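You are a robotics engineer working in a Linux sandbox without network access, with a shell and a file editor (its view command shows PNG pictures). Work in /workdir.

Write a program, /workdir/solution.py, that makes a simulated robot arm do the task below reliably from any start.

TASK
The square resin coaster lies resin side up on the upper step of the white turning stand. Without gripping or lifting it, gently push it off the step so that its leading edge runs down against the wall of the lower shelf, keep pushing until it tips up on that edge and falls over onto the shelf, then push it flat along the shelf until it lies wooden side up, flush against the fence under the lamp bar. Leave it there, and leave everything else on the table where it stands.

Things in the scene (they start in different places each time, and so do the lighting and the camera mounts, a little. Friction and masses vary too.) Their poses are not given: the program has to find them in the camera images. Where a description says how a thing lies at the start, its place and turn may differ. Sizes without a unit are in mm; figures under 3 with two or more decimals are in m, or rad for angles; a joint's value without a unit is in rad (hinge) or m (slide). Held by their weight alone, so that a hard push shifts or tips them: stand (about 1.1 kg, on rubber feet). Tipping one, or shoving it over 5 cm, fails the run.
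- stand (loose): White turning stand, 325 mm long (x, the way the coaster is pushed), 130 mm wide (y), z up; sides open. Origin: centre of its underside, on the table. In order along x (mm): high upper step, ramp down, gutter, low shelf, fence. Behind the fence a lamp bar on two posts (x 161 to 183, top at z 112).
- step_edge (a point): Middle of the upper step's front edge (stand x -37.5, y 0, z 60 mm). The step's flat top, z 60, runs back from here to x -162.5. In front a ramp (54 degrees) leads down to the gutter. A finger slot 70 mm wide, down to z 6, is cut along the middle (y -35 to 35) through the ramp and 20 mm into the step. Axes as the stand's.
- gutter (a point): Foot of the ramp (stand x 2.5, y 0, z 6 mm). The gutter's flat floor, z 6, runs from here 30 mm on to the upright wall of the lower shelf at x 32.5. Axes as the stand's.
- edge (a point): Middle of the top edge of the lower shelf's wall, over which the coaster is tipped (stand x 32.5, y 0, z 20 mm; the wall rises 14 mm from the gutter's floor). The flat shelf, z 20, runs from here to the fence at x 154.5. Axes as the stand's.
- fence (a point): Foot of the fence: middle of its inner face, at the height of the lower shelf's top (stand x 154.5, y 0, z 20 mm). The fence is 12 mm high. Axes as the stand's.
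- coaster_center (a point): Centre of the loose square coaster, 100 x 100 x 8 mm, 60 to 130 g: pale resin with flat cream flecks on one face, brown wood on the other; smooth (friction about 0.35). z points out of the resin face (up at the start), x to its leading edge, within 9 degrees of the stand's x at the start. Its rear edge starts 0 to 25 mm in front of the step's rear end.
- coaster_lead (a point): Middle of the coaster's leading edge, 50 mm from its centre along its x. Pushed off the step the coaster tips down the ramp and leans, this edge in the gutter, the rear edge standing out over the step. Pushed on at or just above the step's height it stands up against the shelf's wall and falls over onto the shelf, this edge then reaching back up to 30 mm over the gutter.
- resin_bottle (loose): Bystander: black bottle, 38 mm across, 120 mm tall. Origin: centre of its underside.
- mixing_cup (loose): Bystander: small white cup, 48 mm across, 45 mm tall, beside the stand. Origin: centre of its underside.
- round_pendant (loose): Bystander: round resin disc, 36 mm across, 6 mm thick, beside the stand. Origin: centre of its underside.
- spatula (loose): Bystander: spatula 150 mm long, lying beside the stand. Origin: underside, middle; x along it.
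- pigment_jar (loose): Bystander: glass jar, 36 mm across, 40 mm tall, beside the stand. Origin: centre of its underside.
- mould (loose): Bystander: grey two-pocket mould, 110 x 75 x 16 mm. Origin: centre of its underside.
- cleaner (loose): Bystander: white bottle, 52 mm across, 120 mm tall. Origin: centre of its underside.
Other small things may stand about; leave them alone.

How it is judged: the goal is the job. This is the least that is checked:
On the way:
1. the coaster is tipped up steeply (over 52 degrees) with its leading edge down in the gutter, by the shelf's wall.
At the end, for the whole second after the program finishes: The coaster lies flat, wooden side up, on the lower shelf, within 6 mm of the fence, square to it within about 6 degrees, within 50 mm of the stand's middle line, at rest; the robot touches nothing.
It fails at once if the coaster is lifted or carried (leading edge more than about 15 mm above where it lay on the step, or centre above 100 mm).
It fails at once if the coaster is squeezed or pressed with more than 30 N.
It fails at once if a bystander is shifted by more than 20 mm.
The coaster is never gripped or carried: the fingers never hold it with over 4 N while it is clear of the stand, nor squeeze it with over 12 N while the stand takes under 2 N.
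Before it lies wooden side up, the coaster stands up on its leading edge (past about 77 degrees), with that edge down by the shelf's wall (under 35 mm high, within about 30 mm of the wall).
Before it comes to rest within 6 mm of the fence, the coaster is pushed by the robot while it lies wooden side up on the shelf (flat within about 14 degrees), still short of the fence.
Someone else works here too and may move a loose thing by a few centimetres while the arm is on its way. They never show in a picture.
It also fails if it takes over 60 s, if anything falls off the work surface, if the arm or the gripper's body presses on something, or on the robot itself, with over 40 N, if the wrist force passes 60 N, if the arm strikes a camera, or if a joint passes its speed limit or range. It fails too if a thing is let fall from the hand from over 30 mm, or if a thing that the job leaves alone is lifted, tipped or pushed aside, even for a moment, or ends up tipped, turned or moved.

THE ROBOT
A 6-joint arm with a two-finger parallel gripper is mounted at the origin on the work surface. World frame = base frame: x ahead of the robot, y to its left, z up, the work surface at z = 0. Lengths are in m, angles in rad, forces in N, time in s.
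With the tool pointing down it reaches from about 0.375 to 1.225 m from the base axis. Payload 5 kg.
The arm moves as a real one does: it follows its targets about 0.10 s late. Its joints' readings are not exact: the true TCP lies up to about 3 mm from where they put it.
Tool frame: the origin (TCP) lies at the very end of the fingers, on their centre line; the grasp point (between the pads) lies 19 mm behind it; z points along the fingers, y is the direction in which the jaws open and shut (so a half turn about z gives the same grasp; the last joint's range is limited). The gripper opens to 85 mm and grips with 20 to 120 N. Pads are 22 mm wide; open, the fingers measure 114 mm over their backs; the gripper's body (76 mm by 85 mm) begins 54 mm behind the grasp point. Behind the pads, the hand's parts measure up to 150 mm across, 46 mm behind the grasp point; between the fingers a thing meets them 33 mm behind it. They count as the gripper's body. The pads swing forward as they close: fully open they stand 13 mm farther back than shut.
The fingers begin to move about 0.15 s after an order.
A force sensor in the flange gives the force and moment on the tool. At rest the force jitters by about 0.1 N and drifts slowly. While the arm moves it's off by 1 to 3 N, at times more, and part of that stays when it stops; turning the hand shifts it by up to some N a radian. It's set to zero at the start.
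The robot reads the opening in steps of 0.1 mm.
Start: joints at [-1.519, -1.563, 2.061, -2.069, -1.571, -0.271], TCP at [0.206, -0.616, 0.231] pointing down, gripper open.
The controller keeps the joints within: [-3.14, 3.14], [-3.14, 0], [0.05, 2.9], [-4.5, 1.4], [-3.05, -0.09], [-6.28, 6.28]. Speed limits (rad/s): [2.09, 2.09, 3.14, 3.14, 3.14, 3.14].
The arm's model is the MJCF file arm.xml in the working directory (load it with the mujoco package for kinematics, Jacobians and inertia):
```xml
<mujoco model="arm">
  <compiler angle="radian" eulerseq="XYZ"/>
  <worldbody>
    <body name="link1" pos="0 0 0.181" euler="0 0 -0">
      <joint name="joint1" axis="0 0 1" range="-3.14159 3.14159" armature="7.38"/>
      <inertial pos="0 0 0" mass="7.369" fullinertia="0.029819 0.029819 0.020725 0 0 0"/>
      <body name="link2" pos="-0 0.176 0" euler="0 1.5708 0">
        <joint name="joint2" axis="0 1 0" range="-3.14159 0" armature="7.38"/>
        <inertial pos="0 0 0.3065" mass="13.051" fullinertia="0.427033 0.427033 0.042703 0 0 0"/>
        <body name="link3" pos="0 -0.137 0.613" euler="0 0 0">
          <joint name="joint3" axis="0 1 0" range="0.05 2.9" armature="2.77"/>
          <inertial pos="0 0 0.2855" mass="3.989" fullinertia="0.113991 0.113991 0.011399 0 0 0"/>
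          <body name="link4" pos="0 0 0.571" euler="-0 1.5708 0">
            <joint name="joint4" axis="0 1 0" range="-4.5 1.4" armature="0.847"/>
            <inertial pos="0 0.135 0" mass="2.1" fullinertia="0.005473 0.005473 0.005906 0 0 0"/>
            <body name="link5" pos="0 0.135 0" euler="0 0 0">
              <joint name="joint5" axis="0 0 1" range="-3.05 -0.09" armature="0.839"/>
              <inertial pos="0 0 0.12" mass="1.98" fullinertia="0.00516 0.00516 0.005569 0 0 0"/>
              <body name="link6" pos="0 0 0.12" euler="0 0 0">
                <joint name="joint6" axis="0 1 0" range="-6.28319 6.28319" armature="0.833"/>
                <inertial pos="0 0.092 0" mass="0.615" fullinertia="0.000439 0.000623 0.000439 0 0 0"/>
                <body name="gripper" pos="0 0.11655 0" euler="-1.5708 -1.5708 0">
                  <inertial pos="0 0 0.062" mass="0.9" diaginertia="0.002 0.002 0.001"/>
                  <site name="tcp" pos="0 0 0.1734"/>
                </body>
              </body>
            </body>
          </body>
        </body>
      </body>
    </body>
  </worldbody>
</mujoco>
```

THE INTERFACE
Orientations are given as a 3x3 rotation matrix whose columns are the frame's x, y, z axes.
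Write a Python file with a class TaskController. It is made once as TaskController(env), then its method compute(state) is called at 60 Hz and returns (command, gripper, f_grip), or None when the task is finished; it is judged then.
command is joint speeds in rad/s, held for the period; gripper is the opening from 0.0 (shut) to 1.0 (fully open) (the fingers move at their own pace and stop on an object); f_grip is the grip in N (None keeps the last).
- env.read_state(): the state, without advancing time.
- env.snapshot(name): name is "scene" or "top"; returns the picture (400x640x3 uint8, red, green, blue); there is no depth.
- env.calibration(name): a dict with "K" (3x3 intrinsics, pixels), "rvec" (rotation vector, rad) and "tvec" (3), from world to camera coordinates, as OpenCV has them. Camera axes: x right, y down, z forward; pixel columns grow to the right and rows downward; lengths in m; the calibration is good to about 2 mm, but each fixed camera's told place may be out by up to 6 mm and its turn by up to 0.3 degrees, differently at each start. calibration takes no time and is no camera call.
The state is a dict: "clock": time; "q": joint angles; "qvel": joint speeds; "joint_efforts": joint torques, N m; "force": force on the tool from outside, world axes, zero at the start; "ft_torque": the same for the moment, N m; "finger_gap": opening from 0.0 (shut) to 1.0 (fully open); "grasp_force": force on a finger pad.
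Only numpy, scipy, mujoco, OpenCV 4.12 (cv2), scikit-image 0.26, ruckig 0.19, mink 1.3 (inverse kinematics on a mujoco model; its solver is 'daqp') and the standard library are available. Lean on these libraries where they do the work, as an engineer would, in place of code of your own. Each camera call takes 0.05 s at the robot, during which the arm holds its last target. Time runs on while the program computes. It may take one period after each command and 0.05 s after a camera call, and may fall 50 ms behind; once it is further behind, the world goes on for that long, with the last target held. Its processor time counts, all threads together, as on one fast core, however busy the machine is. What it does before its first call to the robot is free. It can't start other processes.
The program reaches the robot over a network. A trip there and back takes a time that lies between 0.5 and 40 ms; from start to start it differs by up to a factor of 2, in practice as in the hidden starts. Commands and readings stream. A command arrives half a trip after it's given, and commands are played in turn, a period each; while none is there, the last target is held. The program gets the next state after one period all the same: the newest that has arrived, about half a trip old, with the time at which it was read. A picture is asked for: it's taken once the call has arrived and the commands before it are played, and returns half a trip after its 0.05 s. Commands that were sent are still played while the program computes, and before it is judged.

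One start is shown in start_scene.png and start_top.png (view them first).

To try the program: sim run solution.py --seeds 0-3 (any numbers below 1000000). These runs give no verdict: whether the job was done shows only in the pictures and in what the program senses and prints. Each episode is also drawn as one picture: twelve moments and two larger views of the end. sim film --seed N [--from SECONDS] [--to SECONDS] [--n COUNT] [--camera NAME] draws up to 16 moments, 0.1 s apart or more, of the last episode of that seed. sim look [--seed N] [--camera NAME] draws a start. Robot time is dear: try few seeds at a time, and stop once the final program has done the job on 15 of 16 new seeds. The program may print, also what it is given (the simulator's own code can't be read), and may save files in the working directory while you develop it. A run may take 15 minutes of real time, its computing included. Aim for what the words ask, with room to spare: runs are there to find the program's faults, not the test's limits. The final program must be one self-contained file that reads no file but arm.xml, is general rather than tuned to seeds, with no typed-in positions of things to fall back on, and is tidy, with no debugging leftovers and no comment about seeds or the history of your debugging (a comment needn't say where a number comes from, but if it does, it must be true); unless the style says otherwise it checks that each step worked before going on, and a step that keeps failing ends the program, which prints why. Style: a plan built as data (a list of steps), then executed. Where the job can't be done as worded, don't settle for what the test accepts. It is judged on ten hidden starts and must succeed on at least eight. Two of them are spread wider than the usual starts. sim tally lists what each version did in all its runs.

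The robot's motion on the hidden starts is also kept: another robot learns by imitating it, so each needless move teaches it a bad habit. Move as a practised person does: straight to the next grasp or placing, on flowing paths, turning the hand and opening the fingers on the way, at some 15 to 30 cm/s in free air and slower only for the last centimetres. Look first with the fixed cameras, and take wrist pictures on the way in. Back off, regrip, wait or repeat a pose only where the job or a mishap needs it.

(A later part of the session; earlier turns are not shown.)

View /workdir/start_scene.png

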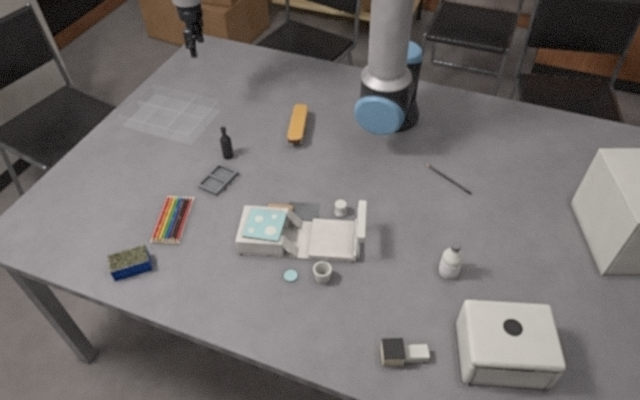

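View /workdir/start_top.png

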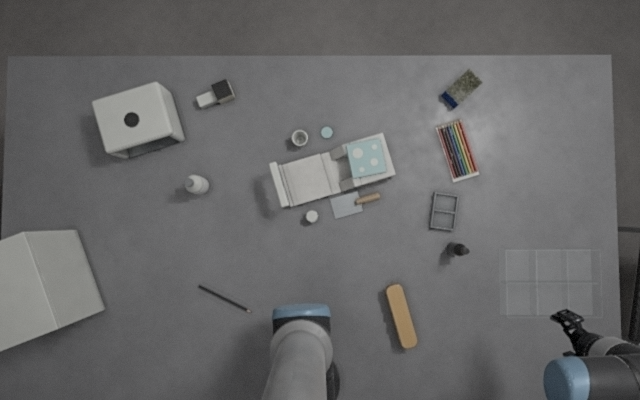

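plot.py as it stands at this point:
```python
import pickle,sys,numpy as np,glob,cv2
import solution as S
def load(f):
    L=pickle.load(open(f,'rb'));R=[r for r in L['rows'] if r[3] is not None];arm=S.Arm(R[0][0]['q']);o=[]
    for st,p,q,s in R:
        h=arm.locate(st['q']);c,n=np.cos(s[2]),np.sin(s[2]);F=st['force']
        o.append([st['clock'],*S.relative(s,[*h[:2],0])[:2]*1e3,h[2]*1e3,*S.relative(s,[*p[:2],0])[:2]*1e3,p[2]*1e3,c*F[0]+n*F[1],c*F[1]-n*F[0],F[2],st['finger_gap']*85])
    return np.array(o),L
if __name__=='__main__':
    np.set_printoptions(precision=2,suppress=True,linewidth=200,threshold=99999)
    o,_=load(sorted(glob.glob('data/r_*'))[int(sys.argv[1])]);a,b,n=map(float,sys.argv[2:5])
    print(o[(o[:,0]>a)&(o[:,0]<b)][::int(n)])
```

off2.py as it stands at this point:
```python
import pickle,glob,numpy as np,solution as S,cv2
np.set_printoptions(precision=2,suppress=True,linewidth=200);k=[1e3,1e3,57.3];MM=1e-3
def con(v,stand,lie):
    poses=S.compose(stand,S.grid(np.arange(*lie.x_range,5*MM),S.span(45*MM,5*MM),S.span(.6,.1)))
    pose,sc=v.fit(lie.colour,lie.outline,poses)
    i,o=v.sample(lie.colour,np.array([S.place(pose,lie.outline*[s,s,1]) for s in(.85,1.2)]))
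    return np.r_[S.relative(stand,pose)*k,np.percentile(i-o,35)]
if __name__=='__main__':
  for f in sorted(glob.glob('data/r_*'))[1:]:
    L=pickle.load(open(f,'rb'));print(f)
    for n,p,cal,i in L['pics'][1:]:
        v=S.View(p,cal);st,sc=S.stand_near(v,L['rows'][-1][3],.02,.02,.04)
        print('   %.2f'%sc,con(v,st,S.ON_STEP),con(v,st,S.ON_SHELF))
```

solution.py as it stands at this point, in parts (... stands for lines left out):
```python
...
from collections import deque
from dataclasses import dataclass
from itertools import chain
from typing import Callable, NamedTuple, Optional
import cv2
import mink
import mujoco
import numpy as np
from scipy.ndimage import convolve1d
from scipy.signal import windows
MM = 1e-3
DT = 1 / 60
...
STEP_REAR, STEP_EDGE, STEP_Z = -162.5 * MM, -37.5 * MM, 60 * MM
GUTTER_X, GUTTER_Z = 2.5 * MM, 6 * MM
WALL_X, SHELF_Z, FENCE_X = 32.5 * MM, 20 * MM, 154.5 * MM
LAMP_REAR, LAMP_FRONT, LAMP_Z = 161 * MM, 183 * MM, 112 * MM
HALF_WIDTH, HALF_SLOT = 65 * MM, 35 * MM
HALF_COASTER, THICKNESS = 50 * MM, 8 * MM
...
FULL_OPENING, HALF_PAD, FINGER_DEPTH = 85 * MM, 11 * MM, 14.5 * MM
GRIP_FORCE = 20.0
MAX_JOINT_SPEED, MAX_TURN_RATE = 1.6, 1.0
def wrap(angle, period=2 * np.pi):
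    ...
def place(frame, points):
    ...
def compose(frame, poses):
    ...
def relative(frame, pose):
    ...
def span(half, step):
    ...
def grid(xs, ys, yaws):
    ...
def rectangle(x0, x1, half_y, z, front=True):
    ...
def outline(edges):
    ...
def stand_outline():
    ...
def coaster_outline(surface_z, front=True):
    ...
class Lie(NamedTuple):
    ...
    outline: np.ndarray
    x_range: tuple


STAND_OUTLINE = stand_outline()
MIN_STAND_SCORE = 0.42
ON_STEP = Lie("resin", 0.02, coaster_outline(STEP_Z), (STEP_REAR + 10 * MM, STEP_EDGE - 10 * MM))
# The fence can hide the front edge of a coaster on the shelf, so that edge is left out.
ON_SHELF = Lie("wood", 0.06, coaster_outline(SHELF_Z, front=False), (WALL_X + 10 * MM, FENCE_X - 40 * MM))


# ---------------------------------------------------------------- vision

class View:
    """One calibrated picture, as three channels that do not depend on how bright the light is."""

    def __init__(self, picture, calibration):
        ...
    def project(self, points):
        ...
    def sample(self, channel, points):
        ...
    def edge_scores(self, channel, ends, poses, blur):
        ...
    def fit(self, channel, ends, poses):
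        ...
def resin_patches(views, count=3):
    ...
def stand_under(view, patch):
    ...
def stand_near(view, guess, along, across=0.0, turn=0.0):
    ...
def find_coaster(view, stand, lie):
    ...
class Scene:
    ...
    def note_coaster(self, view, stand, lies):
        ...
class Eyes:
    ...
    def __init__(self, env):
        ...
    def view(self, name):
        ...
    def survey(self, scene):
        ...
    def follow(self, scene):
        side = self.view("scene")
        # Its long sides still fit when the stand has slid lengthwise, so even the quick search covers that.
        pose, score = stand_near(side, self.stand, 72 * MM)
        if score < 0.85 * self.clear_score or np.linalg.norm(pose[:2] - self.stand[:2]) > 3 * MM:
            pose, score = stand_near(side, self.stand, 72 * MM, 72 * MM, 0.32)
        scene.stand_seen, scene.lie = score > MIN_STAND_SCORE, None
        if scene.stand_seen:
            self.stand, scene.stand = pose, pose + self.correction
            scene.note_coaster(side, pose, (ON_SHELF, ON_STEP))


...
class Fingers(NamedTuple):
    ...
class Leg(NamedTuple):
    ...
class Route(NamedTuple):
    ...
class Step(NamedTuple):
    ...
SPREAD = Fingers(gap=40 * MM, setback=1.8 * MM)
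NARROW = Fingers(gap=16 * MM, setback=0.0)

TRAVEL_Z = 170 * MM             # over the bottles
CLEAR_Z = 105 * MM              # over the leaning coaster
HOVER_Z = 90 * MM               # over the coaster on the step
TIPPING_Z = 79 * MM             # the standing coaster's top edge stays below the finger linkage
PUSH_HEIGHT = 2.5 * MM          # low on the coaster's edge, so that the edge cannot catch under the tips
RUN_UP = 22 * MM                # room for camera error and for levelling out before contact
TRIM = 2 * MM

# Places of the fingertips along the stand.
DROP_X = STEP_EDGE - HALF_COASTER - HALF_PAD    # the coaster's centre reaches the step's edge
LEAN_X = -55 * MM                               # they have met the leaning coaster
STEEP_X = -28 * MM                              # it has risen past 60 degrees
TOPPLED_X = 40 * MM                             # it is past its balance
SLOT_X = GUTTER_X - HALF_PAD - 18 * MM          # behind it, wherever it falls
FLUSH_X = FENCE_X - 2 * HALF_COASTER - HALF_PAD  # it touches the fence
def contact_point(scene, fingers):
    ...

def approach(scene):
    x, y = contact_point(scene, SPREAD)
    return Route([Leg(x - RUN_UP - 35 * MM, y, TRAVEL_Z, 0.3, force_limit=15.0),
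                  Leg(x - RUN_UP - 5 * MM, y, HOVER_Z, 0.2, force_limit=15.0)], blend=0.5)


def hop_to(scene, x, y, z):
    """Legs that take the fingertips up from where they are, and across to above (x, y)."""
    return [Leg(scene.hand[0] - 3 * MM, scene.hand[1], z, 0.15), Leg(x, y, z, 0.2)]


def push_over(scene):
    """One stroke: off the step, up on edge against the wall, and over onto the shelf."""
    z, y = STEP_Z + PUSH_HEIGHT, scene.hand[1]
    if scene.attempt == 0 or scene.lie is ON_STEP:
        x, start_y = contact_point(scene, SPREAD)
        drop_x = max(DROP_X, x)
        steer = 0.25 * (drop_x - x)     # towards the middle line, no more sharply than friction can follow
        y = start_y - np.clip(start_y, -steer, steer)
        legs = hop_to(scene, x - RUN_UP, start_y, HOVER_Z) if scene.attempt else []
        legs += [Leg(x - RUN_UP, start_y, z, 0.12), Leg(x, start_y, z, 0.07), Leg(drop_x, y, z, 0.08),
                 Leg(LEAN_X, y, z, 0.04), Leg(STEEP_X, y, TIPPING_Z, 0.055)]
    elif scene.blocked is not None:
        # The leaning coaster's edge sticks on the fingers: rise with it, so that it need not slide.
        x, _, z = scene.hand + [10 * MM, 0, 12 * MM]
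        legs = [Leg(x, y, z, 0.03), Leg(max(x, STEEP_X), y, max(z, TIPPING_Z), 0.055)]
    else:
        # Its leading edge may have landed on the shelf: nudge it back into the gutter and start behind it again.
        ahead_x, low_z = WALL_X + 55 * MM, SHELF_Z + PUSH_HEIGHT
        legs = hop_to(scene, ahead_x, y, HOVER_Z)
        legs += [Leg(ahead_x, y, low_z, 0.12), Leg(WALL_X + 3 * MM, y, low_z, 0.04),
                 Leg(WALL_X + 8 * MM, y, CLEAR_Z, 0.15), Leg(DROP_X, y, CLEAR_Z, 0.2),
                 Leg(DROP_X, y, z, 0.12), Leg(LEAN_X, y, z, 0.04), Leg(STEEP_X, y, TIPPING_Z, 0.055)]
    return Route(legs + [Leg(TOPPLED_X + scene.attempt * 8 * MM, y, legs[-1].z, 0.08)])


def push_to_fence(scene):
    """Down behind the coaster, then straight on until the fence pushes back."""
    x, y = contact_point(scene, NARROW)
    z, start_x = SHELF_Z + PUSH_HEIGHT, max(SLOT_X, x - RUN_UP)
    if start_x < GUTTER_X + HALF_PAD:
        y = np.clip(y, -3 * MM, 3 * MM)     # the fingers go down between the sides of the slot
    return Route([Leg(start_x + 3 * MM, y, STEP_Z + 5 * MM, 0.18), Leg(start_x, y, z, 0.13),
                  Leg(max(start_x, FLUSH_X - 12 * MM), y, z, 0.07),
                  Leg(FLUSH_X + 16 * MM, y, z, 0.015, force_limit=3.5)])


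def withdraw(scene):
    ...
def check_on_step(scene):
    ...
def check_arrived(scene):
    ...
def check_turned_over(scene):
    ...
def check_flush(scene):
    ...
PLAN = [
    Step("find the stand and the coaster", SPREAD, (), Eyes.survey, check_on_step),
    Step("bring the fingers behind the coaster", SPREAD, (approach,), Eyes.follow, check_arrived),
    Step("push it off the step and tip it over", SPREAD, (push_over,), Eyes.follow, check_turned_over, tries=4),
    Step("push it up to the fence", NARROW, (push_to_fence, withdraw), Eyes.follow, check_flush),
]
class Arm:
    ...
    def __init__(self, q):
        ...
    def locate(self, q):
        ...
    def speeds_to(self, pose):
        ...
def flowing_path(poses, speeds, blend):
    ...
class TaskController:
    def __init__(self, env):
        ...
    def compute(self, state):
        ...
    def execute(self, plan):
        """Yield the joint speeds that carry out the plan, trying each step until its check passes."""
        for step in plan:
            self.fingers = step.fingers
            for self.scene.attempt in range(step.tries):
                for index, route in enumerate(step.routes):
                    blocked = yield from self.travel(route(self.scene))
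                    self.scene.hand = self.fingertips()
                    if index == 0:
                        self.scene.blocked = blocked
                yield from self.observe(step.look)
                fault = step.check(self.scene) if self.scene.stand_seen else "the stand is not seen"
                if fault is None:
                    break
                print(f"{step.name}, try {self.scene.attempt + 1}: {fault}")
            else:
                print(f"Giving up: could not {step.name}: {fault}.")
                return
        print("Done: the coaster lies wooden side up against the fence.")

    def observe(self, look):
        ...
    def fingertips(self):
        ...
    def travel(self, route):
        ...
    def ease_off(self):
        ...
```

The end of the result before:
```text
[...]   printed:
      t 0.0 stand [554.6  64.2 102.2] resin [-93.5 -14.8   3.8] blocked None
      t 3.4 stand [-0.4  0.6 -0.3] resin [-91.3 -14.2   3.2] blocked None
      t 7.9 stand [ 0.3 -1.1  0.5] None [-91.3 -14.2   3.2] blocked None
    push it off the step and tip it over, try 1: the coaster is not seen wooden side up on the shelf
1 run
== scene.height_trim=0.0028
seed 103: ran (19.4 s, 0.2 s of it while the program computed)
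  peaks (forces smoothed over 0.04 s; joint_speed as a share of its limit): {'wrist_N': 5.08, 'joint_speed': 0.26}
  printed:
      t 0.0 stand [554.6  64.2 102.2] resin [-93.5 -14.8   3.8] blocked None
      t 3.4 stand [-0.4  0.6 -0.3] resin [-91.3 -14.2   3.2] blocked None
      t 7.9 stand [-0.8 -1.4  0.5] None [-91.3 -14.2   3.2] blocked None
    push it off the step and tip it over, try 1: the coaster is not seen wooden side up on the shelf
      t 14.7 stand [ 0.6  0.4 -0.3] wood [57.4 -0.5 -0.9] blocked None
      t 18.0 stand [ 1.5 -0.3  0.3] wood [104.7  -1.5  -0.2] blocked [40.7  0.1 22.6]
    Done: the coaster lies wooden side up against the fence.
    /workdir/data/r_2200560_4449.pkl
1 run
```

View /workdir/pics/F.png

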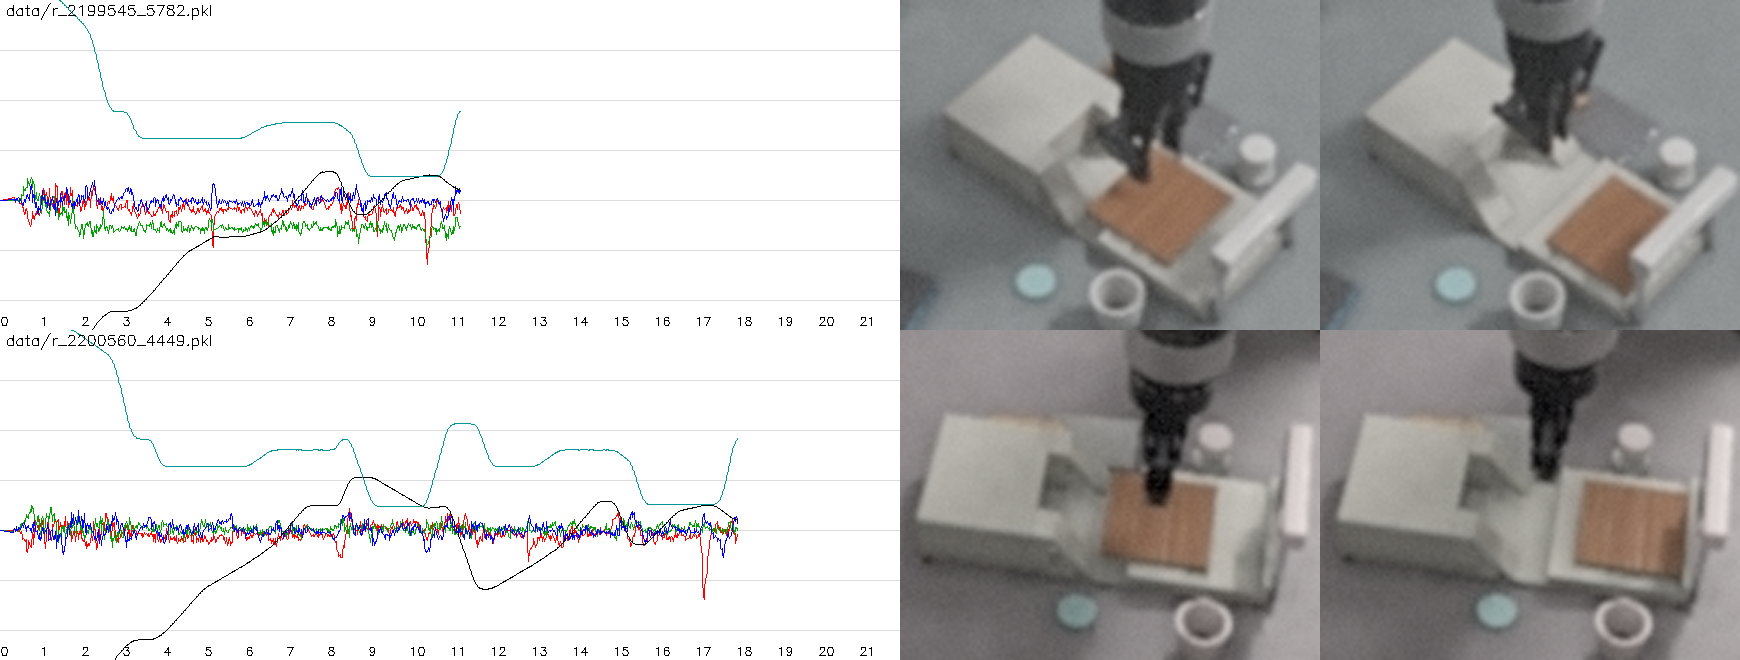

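```bash
cd /workdir; ls -t pics | head -5; python plot.py -1 4.7 6.6 4;  cat solution.py hook.py > dev.py; sim run dev.py --seeds 103 | grep -v drawn;  python plot.py -1 4.7 6.6 4
```

```text
F.png
film_27_103.png
film_26_103.png
film_25_0.png
film_24_111.png
[[   4.71 -119.29   -8.29   63.52 -110.32   -6.02   63.5    -1.04   -0.5    -0.13   39.99]
 [   4.78 -114.11   -6.99   63.52 -105.18   -4.74   63.5    -0.46    0.21    0.02   39.99]
 [   4.84 -108.95   -5.71   63.52 -100.5    -3.7    63.5    -0.88    0.06    0.68   39.99]
 [   4.91 -103.98   -4.51   63.51  -96.81   -3.17   63.5    -1.21    0.31   -0.27   39.99]
 [   4.97  -99.65   -3.64   63.51  -93.93   -3.06   63.5    -1.13    0.35   -0.07   39.99]
 [   5.04  -96.17   -3.22   63.51  -91.26   -3.06   63.5    -1.1     0.35    0.5    39.99]
 [   5.11  -93.27   -3.11   63.52  -88.59   -3.06   63.5    -1.4     0.64   -0.13   39.99]
 [   5.17  -90.57   -3.09   63.53  -85.93   -3.06   63.5    -0.73   -0.1     0.26   39.99]
 [   5.24  -87.9    -3.1    63.54  -83.26   -3.06   63.5    -0.75    0.07    0.15   39.99]
 [   5.31  -85.24   -3.11   63.54  -80.59   -3.06   63.5    -0.73    0.12    0.83   39.99]
 [   5.38  -82.58   -3.11   63.55  -77.93   -3.06   63.5    -0.57    0.46    0.64   39.99]
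 [   5.44  -79.92   -3.12   63.55  -75.26   -3.06   63.5    -0.59   -0.16    0.95   39.99]
 [   5.51  -77.26   -3.13   63.57  -72.59   -3.06   63.5    -1.36    0.2     0.89   39.99]
 [   5.58  -74.61   -3.15   63.58  -69.93   -3.06   63.5    -1.28   -0.29    0.98   39.99]
 [   5.64  -71.95   -3.16   63.6   -67.26   -3.06   63.5    -1.5     0.27    1.42   39.99]
 [   5.71  -69.27   -3.15   63.58  -64.59   -3.06   63.5     0.15   -0.16    0.52   39.99]
 [   5.78  -66.55   -3.08   63.52  -61.93   -3.06   63.5    -0.13    0.42   -0.04   39.99]
 [   5.84  -63.87   -3.07   63.5   -59.26   -3.06   63.51   -0.19    0.11   -0.19   39.99]
 [   5.91  -61.2    -3.07   63.51  -56.54   -3.06   63.72   -0.52    0.05   -0.11   39.99]
 [   5.97  -58.51   -3.05   63.58  -53.66   -3.06   64.59   -0.15    0.08    0.02   39.99]
 [   6.04  -55.71   -3.01   64.01  -50.61   -3.06   66.2    -0.93   -0.12   -0.36   39.99]
 [   6.11  -52.78   -3.01   65.11  -47.48   -3.06   68.09   -0.86    0.01   -0.36   39.99]
 [   6.17  -49.73   -3.03   66.75  -44.35   -3.06   70.01   -0.76   -0.28   -0.21   39.99]
 [   6.24  -46.63   -3.05   68.6   -41.22   -3.06   71.92   -0.44    0.38    0.02   39.99]
 [   6.31  -43.5    -3.06   70.52  -38.1    -3.06   73.83   -0.25   -0.37   -0.51   39.99]
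 [   6.38  -40.38   -3.07   72.43  -34.97   -3.06   75.74   -0.33   -0.35   -1.23   39.99]
 [   6.44  -37.25   -3.07   74.35  -31.8    -3.06   77.62   -0.39   -0.13   -0.66   39.99]
 [   6.51  -34.11   -3.07   76.25  -28.2    -3.06   79.12   -0.55   -0.38   -0.05   39.99]
 [   6.58  -30.78   -3.1    77.99  -23.71   -3.06   79.86   -1.04   -0.02   -0.07   39.99]]
seed 103: ran (12.18 s, 0.2 s of it while the program computed)
  peaks (forces smoothed over 0.04 s; joint_speed as a share of its limit): {'wrist_N': 4.19, 'joint_speed': 0.26}
  printed:
      t 0.0 stand [554.6  64.2 102.2] resin [-93.5 -14.8   3.8] blocked None
      t 3.4 stand [-0.4  0.6 -0.3] resin [-91.4 -14.7   3.2] blocked None
      t 7.6 stand [-0.3 -1.5  0.3] wood [56.8 -3.3  0.5] blocked None
      t 10.8 stand [ 1.6  0.2 -0.2] wood [105.2  -4.   -0.2] blocked [40.1 -3.1 22.5]
    Done: the coaster lies wooden side up against the fence.
    /workdir/data/r_2200907_4449.pkl
1 run
[[   4.71 -120.63   -9.07   60.71 -111.67   -6.82   60.7    -0.96   -0.46   -0.28   39.99]
 [   4.78 -115.45   -7.78   60.71 -106.51   -5.53   60.7    -0.4     0.24   -0.13   39.99]
 [   4.84 -110.28   -6.49   60.71 -101.64   -4.4    60.7    -0.86    0.1     0.57   39.99]
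 [   4.91 -105.23   -5.26   60.71  -97.67   -3.72   60.7    -1.24    0.29   -0.38   39.99]
 [   4.97 -100.69   -4.28   60.7   -94.64   -3.54   60.7    -1.15    0.36   -0.14   39.99]
 [   5.04  -97.     -3.75   60.7   -91.95   -3.53   60.7    -1.02    0.39    0.46   39.99]
 [   5.11  -93.99   -3.58   60.71  -89.29   -3.53   60.7    -1.34    0.64   -0.21   39.99]
 [   5.17  -91.25   -3.55   60.72  -86.62   -3.53   60.7    -0.42   -0.09   -0.02   39.99]
 [   5.24  -88.56   -3.54   60.71  -83.95   -3.53   60.7    -0.43    0.08   -0.22   39.99]
 [   5.31  -85.9    -3.53   60.7   -81.29   -3.53   60.7    -0.41    0.13    0.33   39.99]
 [   5.38  -83.23   -3.53   60.7   -78.62   -3.53   60.7    -0.21    0.44    0.08   39.99]
 [   5.44  -80.56   -3.53   60.7   -75.95   -3.53   60.7    -0.19   -0.15    0.23   39.99]
 [   5.51  -77.9    -3.53   60.7   -73.29   -3.53   60.7    -0.92    0.19   -0.01   39.99]
 [   5.58  -75.23   -3.53   60.7   -70.62   -3.53   60.7    -0.77   -0.3    -0.11   39.99]
 [   5.64  -72.57   -3.53   60.7   -67.95   -3.53   60.7    -0.95    0.28    0.05   39.99]
 [   5.71  -69.9    -3.53   60.7   -65.29   -3.53   60.7     0.14   -0.15    0.57   39.99]
 [   5.78  -67.23   -3.53   60.7   -62.62   -3.53   60.7    -0.13    0.43   -0.02   39.99]
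 [   5.84  -64.57   -3.53   60.7   -59.95   -3.53   60.7    -0.18    0.09   -0.2    39.99]
 [   5.91  -62.03   -3.61   60.79  -57.26   -3.53   60.82   -2.24    0.07    0.9    39.99]
 [   5.97  -59.35   -3.62   60.84  -54.43   -3.53   61.49   -1.31    0.06    0.73   39.99]
 [   6.04  -56.55   -3.55   61.12  -51.41   -3.53   62.93   -1.8    -0.06    0.2    39.99]
 [   6.11  -53.64   -3.53   62.02  -48.3    -3.53   64.8    -1.59   -0.      0.01   39.99]
 [   6.17  -50.59   -3.53   63.53  -45.17   -3.53   66.71   -1.23   -0.26    0.06   39.99]
 [   6.24  -47.49   -3.54   65.35  -42.04   -3.53   68.62   -0.93    0.4     0.25   39.99]
 [   6.31  -44.36   -3.55   67.25  -38.91   -3.53   70.53   -0.65   -0.37   -0.29   39.99]
 [   6.38  -41.23   -3.56   69.16  -35.78   -3.53   72.44   -0.69   -0.36   -1.09   39.99]
 [   6.44  -38.1    -3.56   71.07  -32.64   -3.53   74.35   -0.68   -0.13   -0.53   39.99]
 [   6.51  -34.95   -3.55   72.97  -29.21   -3.53   76.     -0.66   -0.41   -0.21   39.99]
 [   6.58  -31.69   -3.55   74.77  -24.97   -3.53   76.94   -1.11    0.01   -0.14   39.99]]
```

```bash
cd /workdir; python -c "
import cv2
im=cv2.imread('pics/film_26_103.png');print(im.shape)
cv2.imwrite('pics/Z.png',cv2.resize(im[800:1050,800:1100],None,fx=3,fy=3,interpolation=cv2.INTER_CUBIC))"
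```

View /workdir/pics/film_26_103.png

View /workdir/pics/Z.png

```text
(1125, 1200, 3)
```

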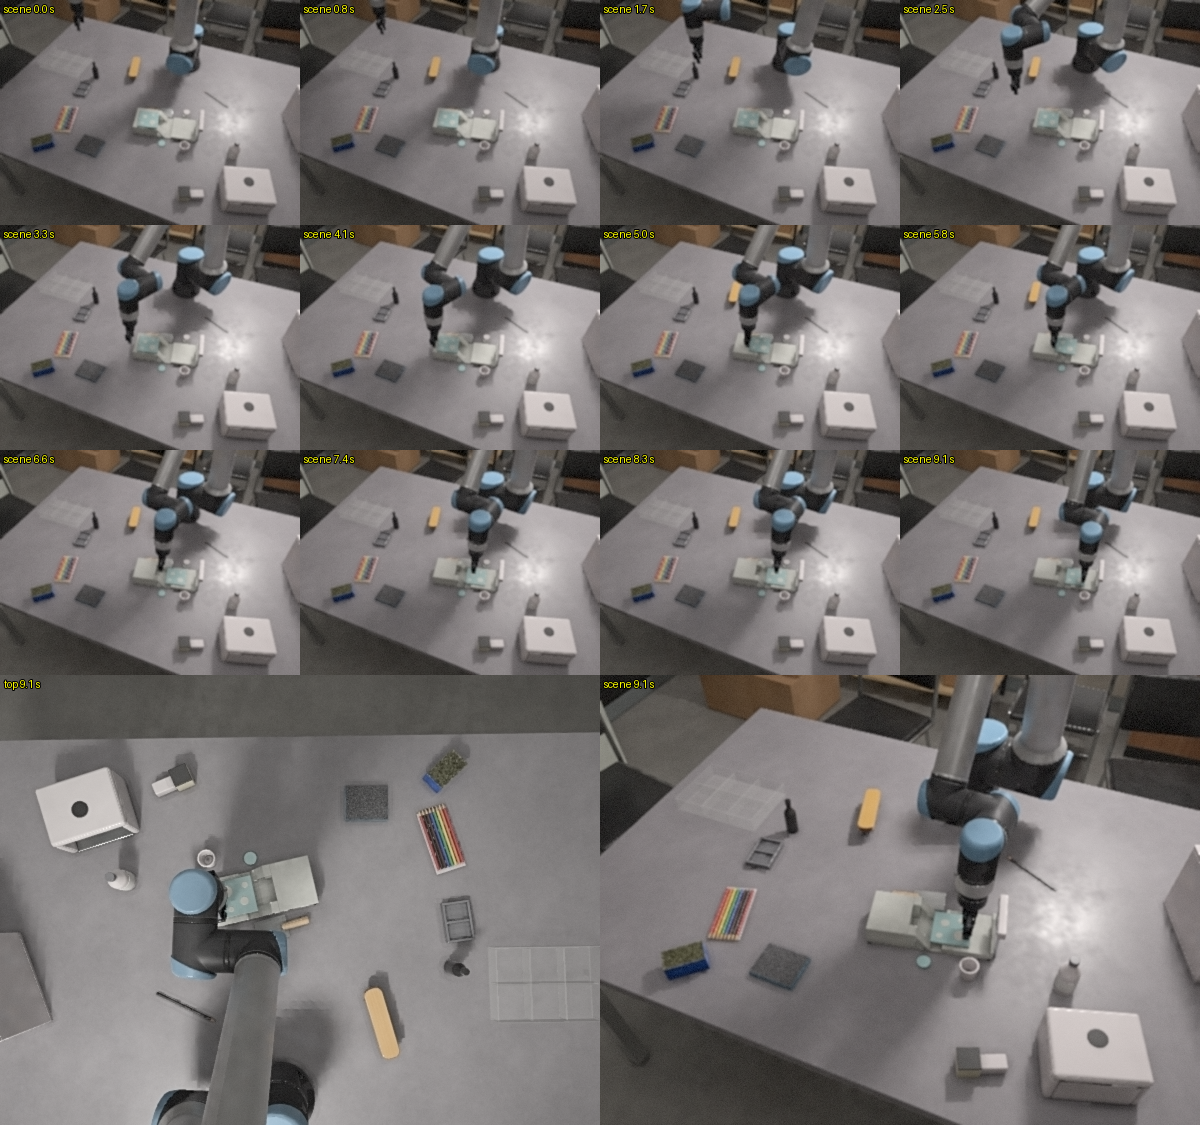

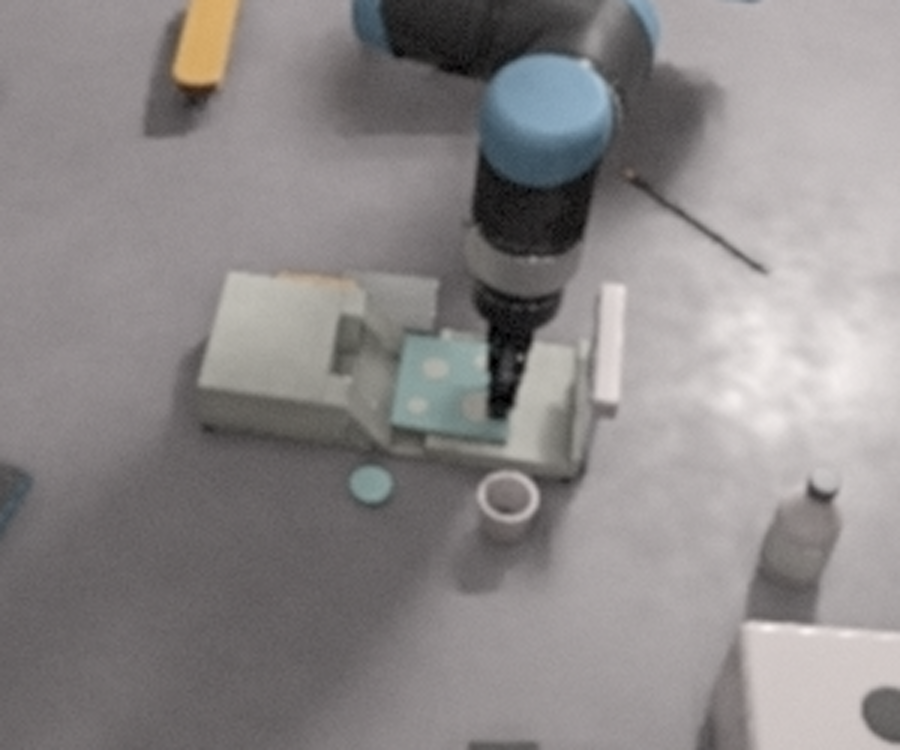

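```bash
cd /workdir; python - <<'E'
s=open('solution.py').read()
def rep(a,b):
    global s
    assert s.count(a)==1,a
    s=s.replace(a,b)
rep("PUSH_HEIGHT = 2.5 * MM  ","PUSH_HEIGHT = 2 * MM    ")
rep('''FENCE_X - 40 * MM))
''','''FENCE_X - 40 * MM))
UNTURNED = ON_SHELF._replace(colour=ON_STEP.colour, min_contrast=ON_STEP.min_contrast)
''')
rep("(ON_SHELF, ON_STEP))","(ON_SHELF, ON_STEP, UNTURNED))")
rep("WALL_X + 55 * MM","WALL_X + 70 * MM")
rep("Leg(WALL_X + 3 * MM, y, low_z, 0.04)","Leg(WALL_X + 3 * MM, y, low_z, 0.05)")
rep('''            for self.scene.attempt in range(step.tries):
                for index, route in enumerate(step.routes):
                    blocked = yield from self.travel(route(self.scene))
                    self.scene.hand = self.fingertips()
                    if index == 0:
                        self.scene.blocked = blocked
                yield from self.observe(step.look)
                fault = step.check(self.scene) if self.scene.stand_seen else "the stand is not seen"
                if fault is None:
                    break
                print(f"{step.name}, try {self.scene.attempt + 1}: {fault}")
            else:
                print(f"Giving up: could not {step.name}: {fault}.")
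                return
        print("Done: the coaster lies wooden side up against the fence.")
''','''            fault = yield from self.carry_out(step)
            if fault:
                print(f"Giving up: could not {step.name}: {fault}.")
                return
        print("Done: the coaster lies wooden side up against the fence.")

    def carry_out(self, step):
        """Try a step until its check passes. Returns what is still wrong in the end, or None."""
        scene = self.scene
        self.fingers = step.fingers
        for attempt in range(step.tries):
            scene.attempt = attempt
            for route in step.routes:
                blocked = yield from self.travel(route(scene))
                scene.hand = self.fingertips()
                if route is step.routes[0]:
                    scene.blocked = blocked
            yield from self.observe(step.look)
            if not scene.stand_seen:
                return "the stand is not seen"
            if scene.lie is UNTURNED:
                return "the coaster lies resin side up on the shelf, where pushing cannot turn it"
            fault = step.check(scene)
            if fault is None:
                return None
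            print(f"Try {attempt + 1} to {step.name} failed: {fault}.")
        return fault
''')
rep('''        """Yield the joint speeds that carry out the plan, trying each step until its check passes."""
        for step in plan:
            self.fingers = step.fingers
''','''        """Yield the joint speeds that carry out the plan, one set a period."""
        for step in plan:
''')
# a stroke that starts from behind the leaning coaster, shared by the first try and the recovery
rep('''def push_over(scene):
    """One stroke: off the step, up on edge against the wall, and over onto the shelf."""
    z, y = STEP_Z + PUSH_HEIGHT, scene.hand[1]
    if scene.attempt == 0 or scene.lie is ON_STEP:
        x, start_y = contact_point(scene, SPREAD)
        drop_x = max(DROP_X, x)
        steer = 0.25 * (drop_x - x)     # towards the middle line, no more sharply than friction can follow
        y = start_y - np.clip(start_y, -steer, steer)
        legs = hop_to(scene, x - RUN_UP, start_y, HOVER_Z) if scene.attempt else []
        legs += [Leg(x - RUN_UP, start_y, z, 0.12), Leg(x, start_y, z, 0.07), Leg(drop_x, y, z, 0.08),
                 Leg(LEAN_X, y, z, 0.04), Leg(STEEP_X, y, TIPPING_Z, 0.055)]
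''','@@')
a=s.index('def hop_to');b=s.index('def push_to_fence')
s=s[:a]+'''def hop_to(scene, x, y):
    """Legs that take the fingertips up from where they are, and across to above (x, y)."""
    return [Leg(scene.hand[0] - 3 * MM, scene.hand[1], HOVER_Z, 0.15), Leg(x, y, HOVER_Z, 0.2)]


def push_off_step(scene):
    """Legs that push the coaster to the step's edge, steering it gently towards the middle line."""
    (x, y), z = contact_point(scene, SPREAD), STEP_Z + PUSH_HEIGHT
    drop_x = max(DROP_X, x)
    steer = 0.25 * (drop_x - x)
    legs = hop_to(scene, x - RUN_UP, y) if scene.attempt else []
    return legs + [Leg(x - RUN_UP, y, z, 0.12), Leg(x, y, z, 0.07),
                   Leg(drop_x, y - np.clip(y, -steer, steer), z, 0.08)]


def reseat_in_gutter(scene):
    """Legs that nudge a leading edge that landed on the shelf back into the gutter, and get behind the coaster."""
    x, y, z = WALL_X + 70 * MM, scene.hand[1], SHELF_Z + PUSH_HEIGHT
    return hop_to(scene, x, y) + [
        Leg(x, y, z, 0.12), Leg(WALL_X + 3 * MM, y, z, 0.05), Leg(WALL_X + 8 * MM, y, CLEAR_Z, 0.15),
        Leg(DROP_X, y, CLEAR_Z, 0.2), Leg(DROP_X, y, STEP_Z + PUSH_HEIGHT, 0.12)]


def push_over(scene):
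    """One stroke: off the step, up on edge against the wall, and over onto the shelf."""
    on_step = scene.attempt == 0 or scene.lie is ON_STEP
    if on_step or scene.blocked is None:
        legs = push_off_step(scene) if on_step else reseat_in_gutter(scene)
        y = legs[-1].y
        legs += [Leg(LEAN_X, y, STEP_Z + PUSH_HEIGHT, 0.04), Leg(STEEP_X, y, TIPPING_Z, 0.055)]
    else:
        # The leaning coaster's edge sticks on the fingers: rise with it, so that it need not slide.
        x, y, z = scene.hand + [10 * MM, 0, 12 * MM]
        legs = [Leg(x, y, z, 0.03), Leg(max(x, STEEP_X), y, max(z, TIPPING_Z), 0.055)]
    return Route(legs + [Leg(TOPPLED_X + scene.attempt * 5 * MM, y, legs[-1].z, 0.08)])


'''+s[b:]
open('solution.py','w').write(s)
E
cat > off4.py <<'E'
from off2 import *
for f in sorted(glob.glob('data/r_*')):
    L=pickle.load(open(f,'rb'));r=[]
    for n,p,cal,i in L['pics'][1:]:
        v=S.View(p,cal);st,sc=S.stand_near(v,L['rows'][-1][3],.02,.02,.04)
        r.append('%.2f/%.2f/%.2f'%tuple(con(v,st,l)[3] for l in(S.ON_SHELF,S.ON_STEP,S.UNTURNED)))
    print(f[7:14],*r)
E
python off4.py; sed -n 255,420p solution.py
```

```text
2191327 0.00/0.10/-0.01 -0.00/0.11/-0.01
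2192300 0.00/0.10/-0.01 -0.00/0.11/-0.01 0.32/-0.01/-0.28 0.29/-0.01/-0.26
2192303 0.00/0.13/-0.01 0.00/0.13/-0.02 0.30/-0.03/-0.27 0.29/-0.01/-0.27
2192305 0.00/0.11/-0.01 -0.00/0.11/-0.01 0.35/0.00/-0.24 0.35/0.00/-0.23
2192318 -0.00/0.10/-0.00 -0.00/0.10/-0.00 0.44/-0.02/-0.33 0.42/-0.00/-0.33
2195250 -0.00/0.10/-0.00 -0.00/0.10/-0.00 0.44/-0.00/-0.33 0.39/-0.00/-0.34
2195254 0.00/0.09/-0.00 0.00/0.08/-0.00 0.26/-0.00/-0.24 0.26/-0.01/-0.25
2195260 0.00/0.11/0.00 -0.00/0.10/-0.00 0.33/-0.03/-0.26 0.34/-0.04/-0.28
2195263 0.00/0.08/-0.03 0.00/0.07/-0.02 0.24/-0.02/-0.16 0.23/-0.03/-0.17 0.22/-0.03/-0.17
2195402 0.00/0.11/-0.01 0.00/0.11/-0.01 0.25/-0.02/-0.26 0.29/-0.01/-0.26
2198458 0.00/0.08/-0.00 0.00/0.08/-0.00 0.37/-0.00/-0.30 0.34/-0.00/-0.30
2198461 0.00/0.10/-0.02 -0.00/0.10/-0.02 0.36/-0.02/-0.27 0.35/-0.01/-0.28
2198470 0.00/0.05/-0.00 0.00/0.06/-0.01 0.31/-0.01/-0.31 0.31/-0.01/-0.33
2198710 0.00/0.10/-0.00 0.00/0.10/-0.00 0.00/0.09/-0.00 0.30/-0.01/-0.26 0.34/-0.00/-0.29
2199111 0.01/0.11/-0.00 0.01/0.12/-0.00 0.01/0.12/-0.00 -0.11/-0.00/0.05 -0.12/-0.00/0.05 -0.10/-0.00/0.06 -0.11/-0.00/0.06 -0.11/-0.00/0.07 -0.12/-0.00/0.06
2199331 0.00/0.08/-0.01 0.00/0.07/-0.01 0.34/-0.03/-0.27 0.33/-0.02/-0.29
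2199545 0.00/0.10/-0.01 0.00/0.10/-0.01 -0.03/-0.00/0.00 -0.03/0.00/0.00 0.31/-0.03/-0.28 0.28/-0.03/-0.27
2200560 0.01/0.11/-0.00 0.01/0.12/-0.01 -0.12/0.00/0.07 -0.12/0.00/0.07 0.24/0.00/-0.25 0.27/-0.00/-0.23
2200907 0.01/0.11/-0.00 0.01/0.12/-0.01 0.24/-0.00/-0.24 0.26/-0.00/-0.24


# ---------------------------------------------------------------- the plan

class Fingers(NamedTuple):
    gap: float
    setback: float      # how far behind the TCP the fingertips end at this gap


class Leg(NamedTuple):
    """A straight stretch of the fingertips' route, up to a point in the stand's frame."""
    x: float
    y: float
    z: float
    speed: float
    force_limit: float = 8.0


class Route(NamedTuple):
    legs: list
    blend: float = 0.3  # seconds over which speed and direction change


class Step(NamedTuple):
    name: str
    fingers: Fingers
    routes: tuple       # functions of the scene, each giving a Route
    look: Callable
    check: Callable     # function of the scene, giving what is wrong, or None
    tries: int = 3


# Two fingers well apart square the coaster as they push it; close together they fit the slot.
SPREAD = Fingers(gap=40 * MM, setback=1.8 * MM)
NARROW = Fingers(gap=16 * MM, setback=0.0)

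TRAVEL_Z = 170 * MM             # over the bottles
CLEAR_Z = 105 * MM              # over the leaning coaster
HOVER_Z = 90 * MM               # over the coaster on the step
TIPPING_Z = 79 * MM             # the standing coaster's top edge stays below the finger linkage
PUSH_HEIGHT = 2 * MM            # low on the coaster's edge, so that the edge cannot catch under the tips
RUN_UP = 22 * MM                # room for camera error and for levelling out before contact
TRIM = 2 * MM

# Places of the fingertips along the stand.
DROP_X = STEP_EDGE - HALF_COASTER - HALF_PAD    # the coaster's centre reaches the step's edge
LEAN_X = -55 * MM                               # they have met the leaning coaster
STEEP_X = -28 * MM                              # it has risen past 60 degrees
TOPPLED_X = 40 * MM                             # it is past its balance
SLOT_X = GUTTER_X - HALF_PAD - 18 * MM          # behind it, wherever it falls
FLUSH_X = FENCE_X - 2 * HALF_COASTER - HALF_PAD  # it touches the fence


def contact_point(scene, fingers):
    """Where the fingertips are when, in line with the middle of the coaster's rear edge, they touch it."""
    x, y, _ = place(scene.coaster, [(-HALF_COASTER, 0, 0)])[0]
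    return x - HALF_PAD - (fingers.gap / 2 + FINGER_DEPTH) * abs(np.tan(scene.coaster[2])), y


def approach(scene):
    x, y = contact_point(scene, SPREAD)
    return Route([Leg(x - RUN_UP - 35 * MM, y, TRAVEL_Z, 0.3, force_limit=15.0),
                  Leg(x - RUN_UP - 5 * MM, y, HOVER_Z, 0.2, force_limit=15.0)], blend=0.5)


def hop_to(scene, x, y):
    """Legs that take the fingertips up from where they are, and across to above (x, y)."""
    return [Leg(scene.hand[0] - 3 * MM, scene.hand[1], HOVER_Z, 0.15), Leg(x, y, HOVER_Z, 0.2)]


def push_off_step(scene):
    """Legs that push the coaster to the step's edge, steering it gently towards the middle line."""
    (x, y), z = contact_point(scene, SPREAD), STEP_Z + PUSH_HEIGHT
    drop_x = max(DROP_X, x)
    steer = 0.25 * (drop_x - x)
    legs = hop_to(scene, x - RUN_UP, y) if scene.attempt else []
    return legs + [Leg(x - RUN_UP, y, z, 0.12), Leg(x, y, z, 0.07),
                   Leg(drop_x, y - np.clip(y, -steer, steer), z, 0.08)]


def reseat_in_gutter(scene):
    """Legs that nudge a leading edge that landed on the shelf back into the gutter, and get behind the coaster."""
    x, y, z = WALL_X + 70 * MM, scene.hand[1], SHELF_Z + PUSH_HEIGHT
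    return hop_to(scene, x, y) + [
        Leg(x, y, z, 0.12), Leg(WALL_X + 3 * MM, y, z, 0.05), Leg(WALL_X + 8 * MM, y, CLEAR_Z, 0.15),
        Leg(DROP_X, y, CLEAR_Z, 0.2), Leg(DROP_X, y, STEP_Z + PUSH_HEIGHT, 0.12)]


def push_over(scene):
    """One stroke: off the step, up on edge against the wall, and over onto the shelf."""
    on_step = scene.attempt == 0 or scene.lie is ON_STEP
    if on_step or scene.blocked is None:
        legs = push_off_step(scene) if on_step else reseat_in_gutter(scene)
        y = legs[-1].y
        legs += [Leg(LEAN_X, y, STEP_Z + PUSH_HEIGHT, 0.04), Leg(STEEP_X, y, TIPPING_Z, 0.055)]
    else:
        # The leaning coaster's edge sticks on the fingers: rise with it, so that it need not slide.
        x, y, z = scene.hand + [10 * MM, 0, 12 * MM]
        legs = [Leg(x, y, z, 0.03), Leg(max(x, STEEP_X), y, max(z, TIPPING_Z), 0.055)]
    return Route(legs + [Leg(TOPPLED_X + scene.attempt * 5 * MM, y, legs[-1].z, 0.08)])


def push_to_fence(scene):
    """Down behind the coaster, then straight on until the fence pushes back."""
    x, y = contact_point(scene, NARROW)
    z, start_x = SHELF_Z + PUSH_HEIGHT, max(SLOT_X, x - RUN_UP)
    if start_x < GUTTER_X + HALF_PAD:
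        y = np.clip(y, -3 * MM, 3 * MM)     # the fingers go down between the sides of the slot
    return Route([Leg(start_x + 3 * MM, y, STEP_Z + 5 * MM, 0.18), Leg(start_x, y, z, 0.13),
                  Leg(max(start_x, FLUSH_X - 12 * MM), y, z, 0.07),
                  Leg(FLUSH_X + 16 * MM, y, z, 0.015, force_limit=3.5)])


def withdraw(scene):
    x, y, z = scene.hand
    return Route([Leg(x - 10 * MM, y, z + 6 * MM, 0.08, force_limit=15.0),
                  Leg(x - 25 * MM, y, HOVER_Z, 0.2, force_limit=15.0)])


def check_on_step(scene):
    if scene.lie is not ON_STEP:
        return "no coaster is seen resin side up on the step"
    return None


def check_arrived(scene):
    if scene.blocked is not None:
        return "the hand met something on the way"
    if scene.hand[0] > contact_point(scene, SPREAD)[0] + 25 * MM:
        return "the coaster has been moved under the hand"
    return None


def check_turned_over(scene):
    if scene.lie is ON_STEP:
        scene.height_trim += -TRIM if scene.blocked is None else TRIM
        return "the coaster is still on the step"
    if scene.lie is not ON_SHELF:
        return "the coaster is not seen wooden side up on the shelf"
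    return None


def check_flush(scene):
    if scene.lie is not ON_SHELF:
        return "the coaster is not seen wooden side up on the shelf"
    gap, skew = FENCE_X - HALF_COASTER - scene.coaster[0], np.degrees(scene.coaster[2])
    if scene.blocked is None:
        scene.height_trim -= TRIM           # the fingers may have passed over the coaster
        return "the fence was not felt"
    if gap < 4 * MM and abs(skew) < 4:
        return None
    if abs(scene.blocked[0] + HALF_PAD - WALL_X) < 12 * MM:
        scene.height_trim += TRIM           # they ran into the shelf's wall
    return f"the coaster is {gap / MM:.0f} mm from the fence and turned by {skew:.0f} degrees"


PLAN = [
    Step("find the stand and the coaster", SPREAD, (), Eyes.survey, check_on_step),
    Step("bring the fingers behind the coaster", SPREAD, (approach,), Eyes.follow, check_arrived),
    Step("push it off the step and tip it over", SPREAD, (push_over,), Eyes.follow, check_turned_over, tries=4),
    Step("push it up to the fence", NARROW, (push_to_fence, withdraw), Eyes.follow, check_flush),
]


# ---------------------------------------------------------------- motion
```

```bash
cd /workdir; python - <<'E'
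s=open('solution.py').read()
s=s.replace("UNTURNED = ON_SHELF._replace(colour=ON_STEP.colour, min_contrast=ON_STEP.min_contrast)",'UNTURNED = Lie("resin", 0.02, coaster_outline(SHELF_Z), ON_SHELF.x_range)')
s=s.replace("# The fence can hide the front edge of a coaster on the shelf, so that edge is left out.","# The fence can hide the front edge of a coaster that lies against it, so that edge is left out.")
open('solution.py','w').write(s)
E
python off4.py | grep -E '2199111|2200560|2199545'
inj(){ cat solution.py > inj.py; cat >> inj.py <<E

_sv = Eyes.survey
def _s2(self, scene):
    _sv(self, scene)
    $2
PLAN[0] = PLAN[0]._replace(look=_s2)
$3
E
cat hook.py >> inj.py; echo "== $2"; sim run inj.py --seeds $1 | grep -v drawn; }
inj 103 "scene.height_trim=0.0047"; inj 103 "scene.height_trim=0.0033"
```

```text
2199111 0.01/0.11/0.00 0.01/0.12/0.00 0.01/0.12/-0.00 -0.11/-0.00/0.02 -0.12/-0.00/0.01 -0.10/-0.00/0.02 -0.11/-0.00/0.01 -0.11/-0.00/0.01 -0.12/-0.00/0.04
2199545 0.00/0.10/-0.01 0.00/0.10/-0.01 -0.03/-0.00/-0.00 -0.03/0.00/-0.00 0.31/-0.03/-0.28 0.28/-0.03/-0.25
2200560 0.01/0.11/0.00 0.01/0.12/0.00 -0.12/0.00/0.02 -0.12/0.00/0.00 0.24/0.00/-0.25 0.27/-0.00/-0.23
== scene.height_trim=0.0047
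seed 103: ran (8.97 s, 0.25 s of it while the program computed)
  peaks (forces smoothed over 0.04 s; joint_speed as a share of its limit): {'wrist_N': 4.11, 'joint_speed': 0.26}
  printed:
      t 0.0 stand [554.6  64.2 102.2] resin [-93.5 -14.8   3.8] blocked None
      t 3.4 stand [-0.4  0.6 -0.3] resin [-91.3 -14.2   3.2] blocked None
      t 7.6 stand [ 0.3 -1.1  0.3] resin [51.2 -3.7 -0.2] blocked None
    Giving up: could not push it off the step and tip it over: the coaster lies resin side up on the shelf, where pushing cannot turn it.
    /workdir/data/r_2202067_4449.pkl
1 run
== scene.height_trim=0.0033
seed 103: ran (19.48 s, 0.2 s of it while the program computed)
  peaks (forces smoothed over 0.04 s; joint_speed as a share of its limit): {'wrist_N': 5.1, 'joint_speed': 0.26}
  printed:
      t 0.0 stand [554.6  64.2 102.2] resin [-93.5 -14.8   3.8] blocked None
      t 3.4 stand [-0.4  0.6 -0.3] resin [-91.3 -14.2   3.2] blocked None
      t 7.9 stand [-0.8 -1.4  0.3] None [-91.3 -14.2   3.2] blocked None
    Try 1 to push it off the step and tip it over failed: the coaster is not seen wooden side up on the shelf.
      t 14.8 stand [ 0.7  0.9 -0.2] wood [56.9 -0.4 -0.3] blocked None
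      t 18.1 stand [ 0.9 -0.7  0.3] wood [105.1  -1.5  -0.2] blocked [40.5 -0.2 22.1]
    Done: the coaster lies wooden side up against the fence.
    /workdir/data/r_2202400_4449.pkl
1 run
```

```bash
cd /workdir; sed -i 's/UNTURNED = Lie("resin", 0.02/UNTURNED = Lie("resin", 0.05/' solution.py
cat > off5.py <<'E'
from plot import *
D=[];seen=set()
for f in sorted(glob.glob('data/r_*'))[1:]:
    o,L=load(f);m=(o[:,1]>-85)&(o[:,1]<-30)&(o[:,0]<7.0)&(o[:,0]>4);w=o[m]
    if f[-8:] in seen or len(w)<20: continue
    seen.add(f[-8:]);i=np.argmin(w[6:,7]-w[:-6,7])+6
    late=o[(o[:,3]<25)];j=np.argmin(late[:,7]+(late[:,1]<25)*50)
    print(f,'lean contact x %.1f, fence x %.1f, diff %.1f (103.5 if the edge is at the wall)'%(w[i,1],late[j,1],late[j,1]-w[i,1]))
    a,b=L['pics'][1][1],L['pics'][-1][1];D.append(cv2.resize(np.clip(cv2.absdiff(a,b)*3.,0,255).astype(np.uint8),(480,300)))
D+=[D[0]*0]*(-len(D)%4);cv2.imwrite('pics/Z.png',np.vstack([np.hstack(D[i:i+4]) for i in range(0,len(D),4)]))
E
python off5.py
```

View /workdir/pics/Z.png

```text
data/r_2192300_5782.pkl lean contact x -61.6, fence x 41.2, diff 102.8 (103.5 if the edge is at the wall)
data/r_2192303_4826.pkl lean contact x -58.8, fence x 44.3, diff 103.1 (103.5 if the edge is at the wall)
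data/r_2192305_3596.pkl lean contact x -64.8, fence x 37.7, diff 102.4 (103.5 if the edge is at the wall)
data/r_2192318_6987.pkl lean contact x -66.4, fence x 35.5, diff 102.0 (103.5 if the edge is at the wall)
data/r_2195254_7162.pkl lean contact x -58.8, fence x 44.5, diff 103.3 (103.5 if the edge is at the wall)
data/r_2195260_5014.pkl lean contact x -59.4, fence x 43.8, diff 103.2 (103.5 if the edge is at the wall)
data/r_2195263_4840.pkl lean contact x -57.9, fence x 45.8, diff 103.7 (103.5 if the edge is at the wall)
data/r_2195402_5398.pkl lean contact x -60.5, fence x 42.9, diff 103.4 (103.5 if the edge is at the wall)
data/r_2198458_5915.pkl lean contact x -63.1, fence x 40.2, diff 103.3 (103.5 if the edge is at the wall)
data/r_2198461_1347.pkl lean contact x -60.0, fence x 43.2, diff 103.2 (103.5 if the edge is at the wall)
data/r_2198470_2690.pkl lean contact x -62.5, fence x 42.3, diff 104.8 (103.5 if the edge is at the wall)
data/r_2198710_7044.pkl lean contact x -61.7, fence x 47.9, diff 109.6 (103.5 if the edge is at the wall)
Traceback (most recent call last):
  File "/workdir/off5.py", line 7, in <module>
    late=o[(o[:,3]<25)];j=np.argmin(late[:,7]+(late[:,1]<25)*50)
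                          ~~~~~~~~~^^^^^^^^^^^^^^^^^^^^^^^^^^^^^
ValueError: attempt to get argmin of an empty sequence
```

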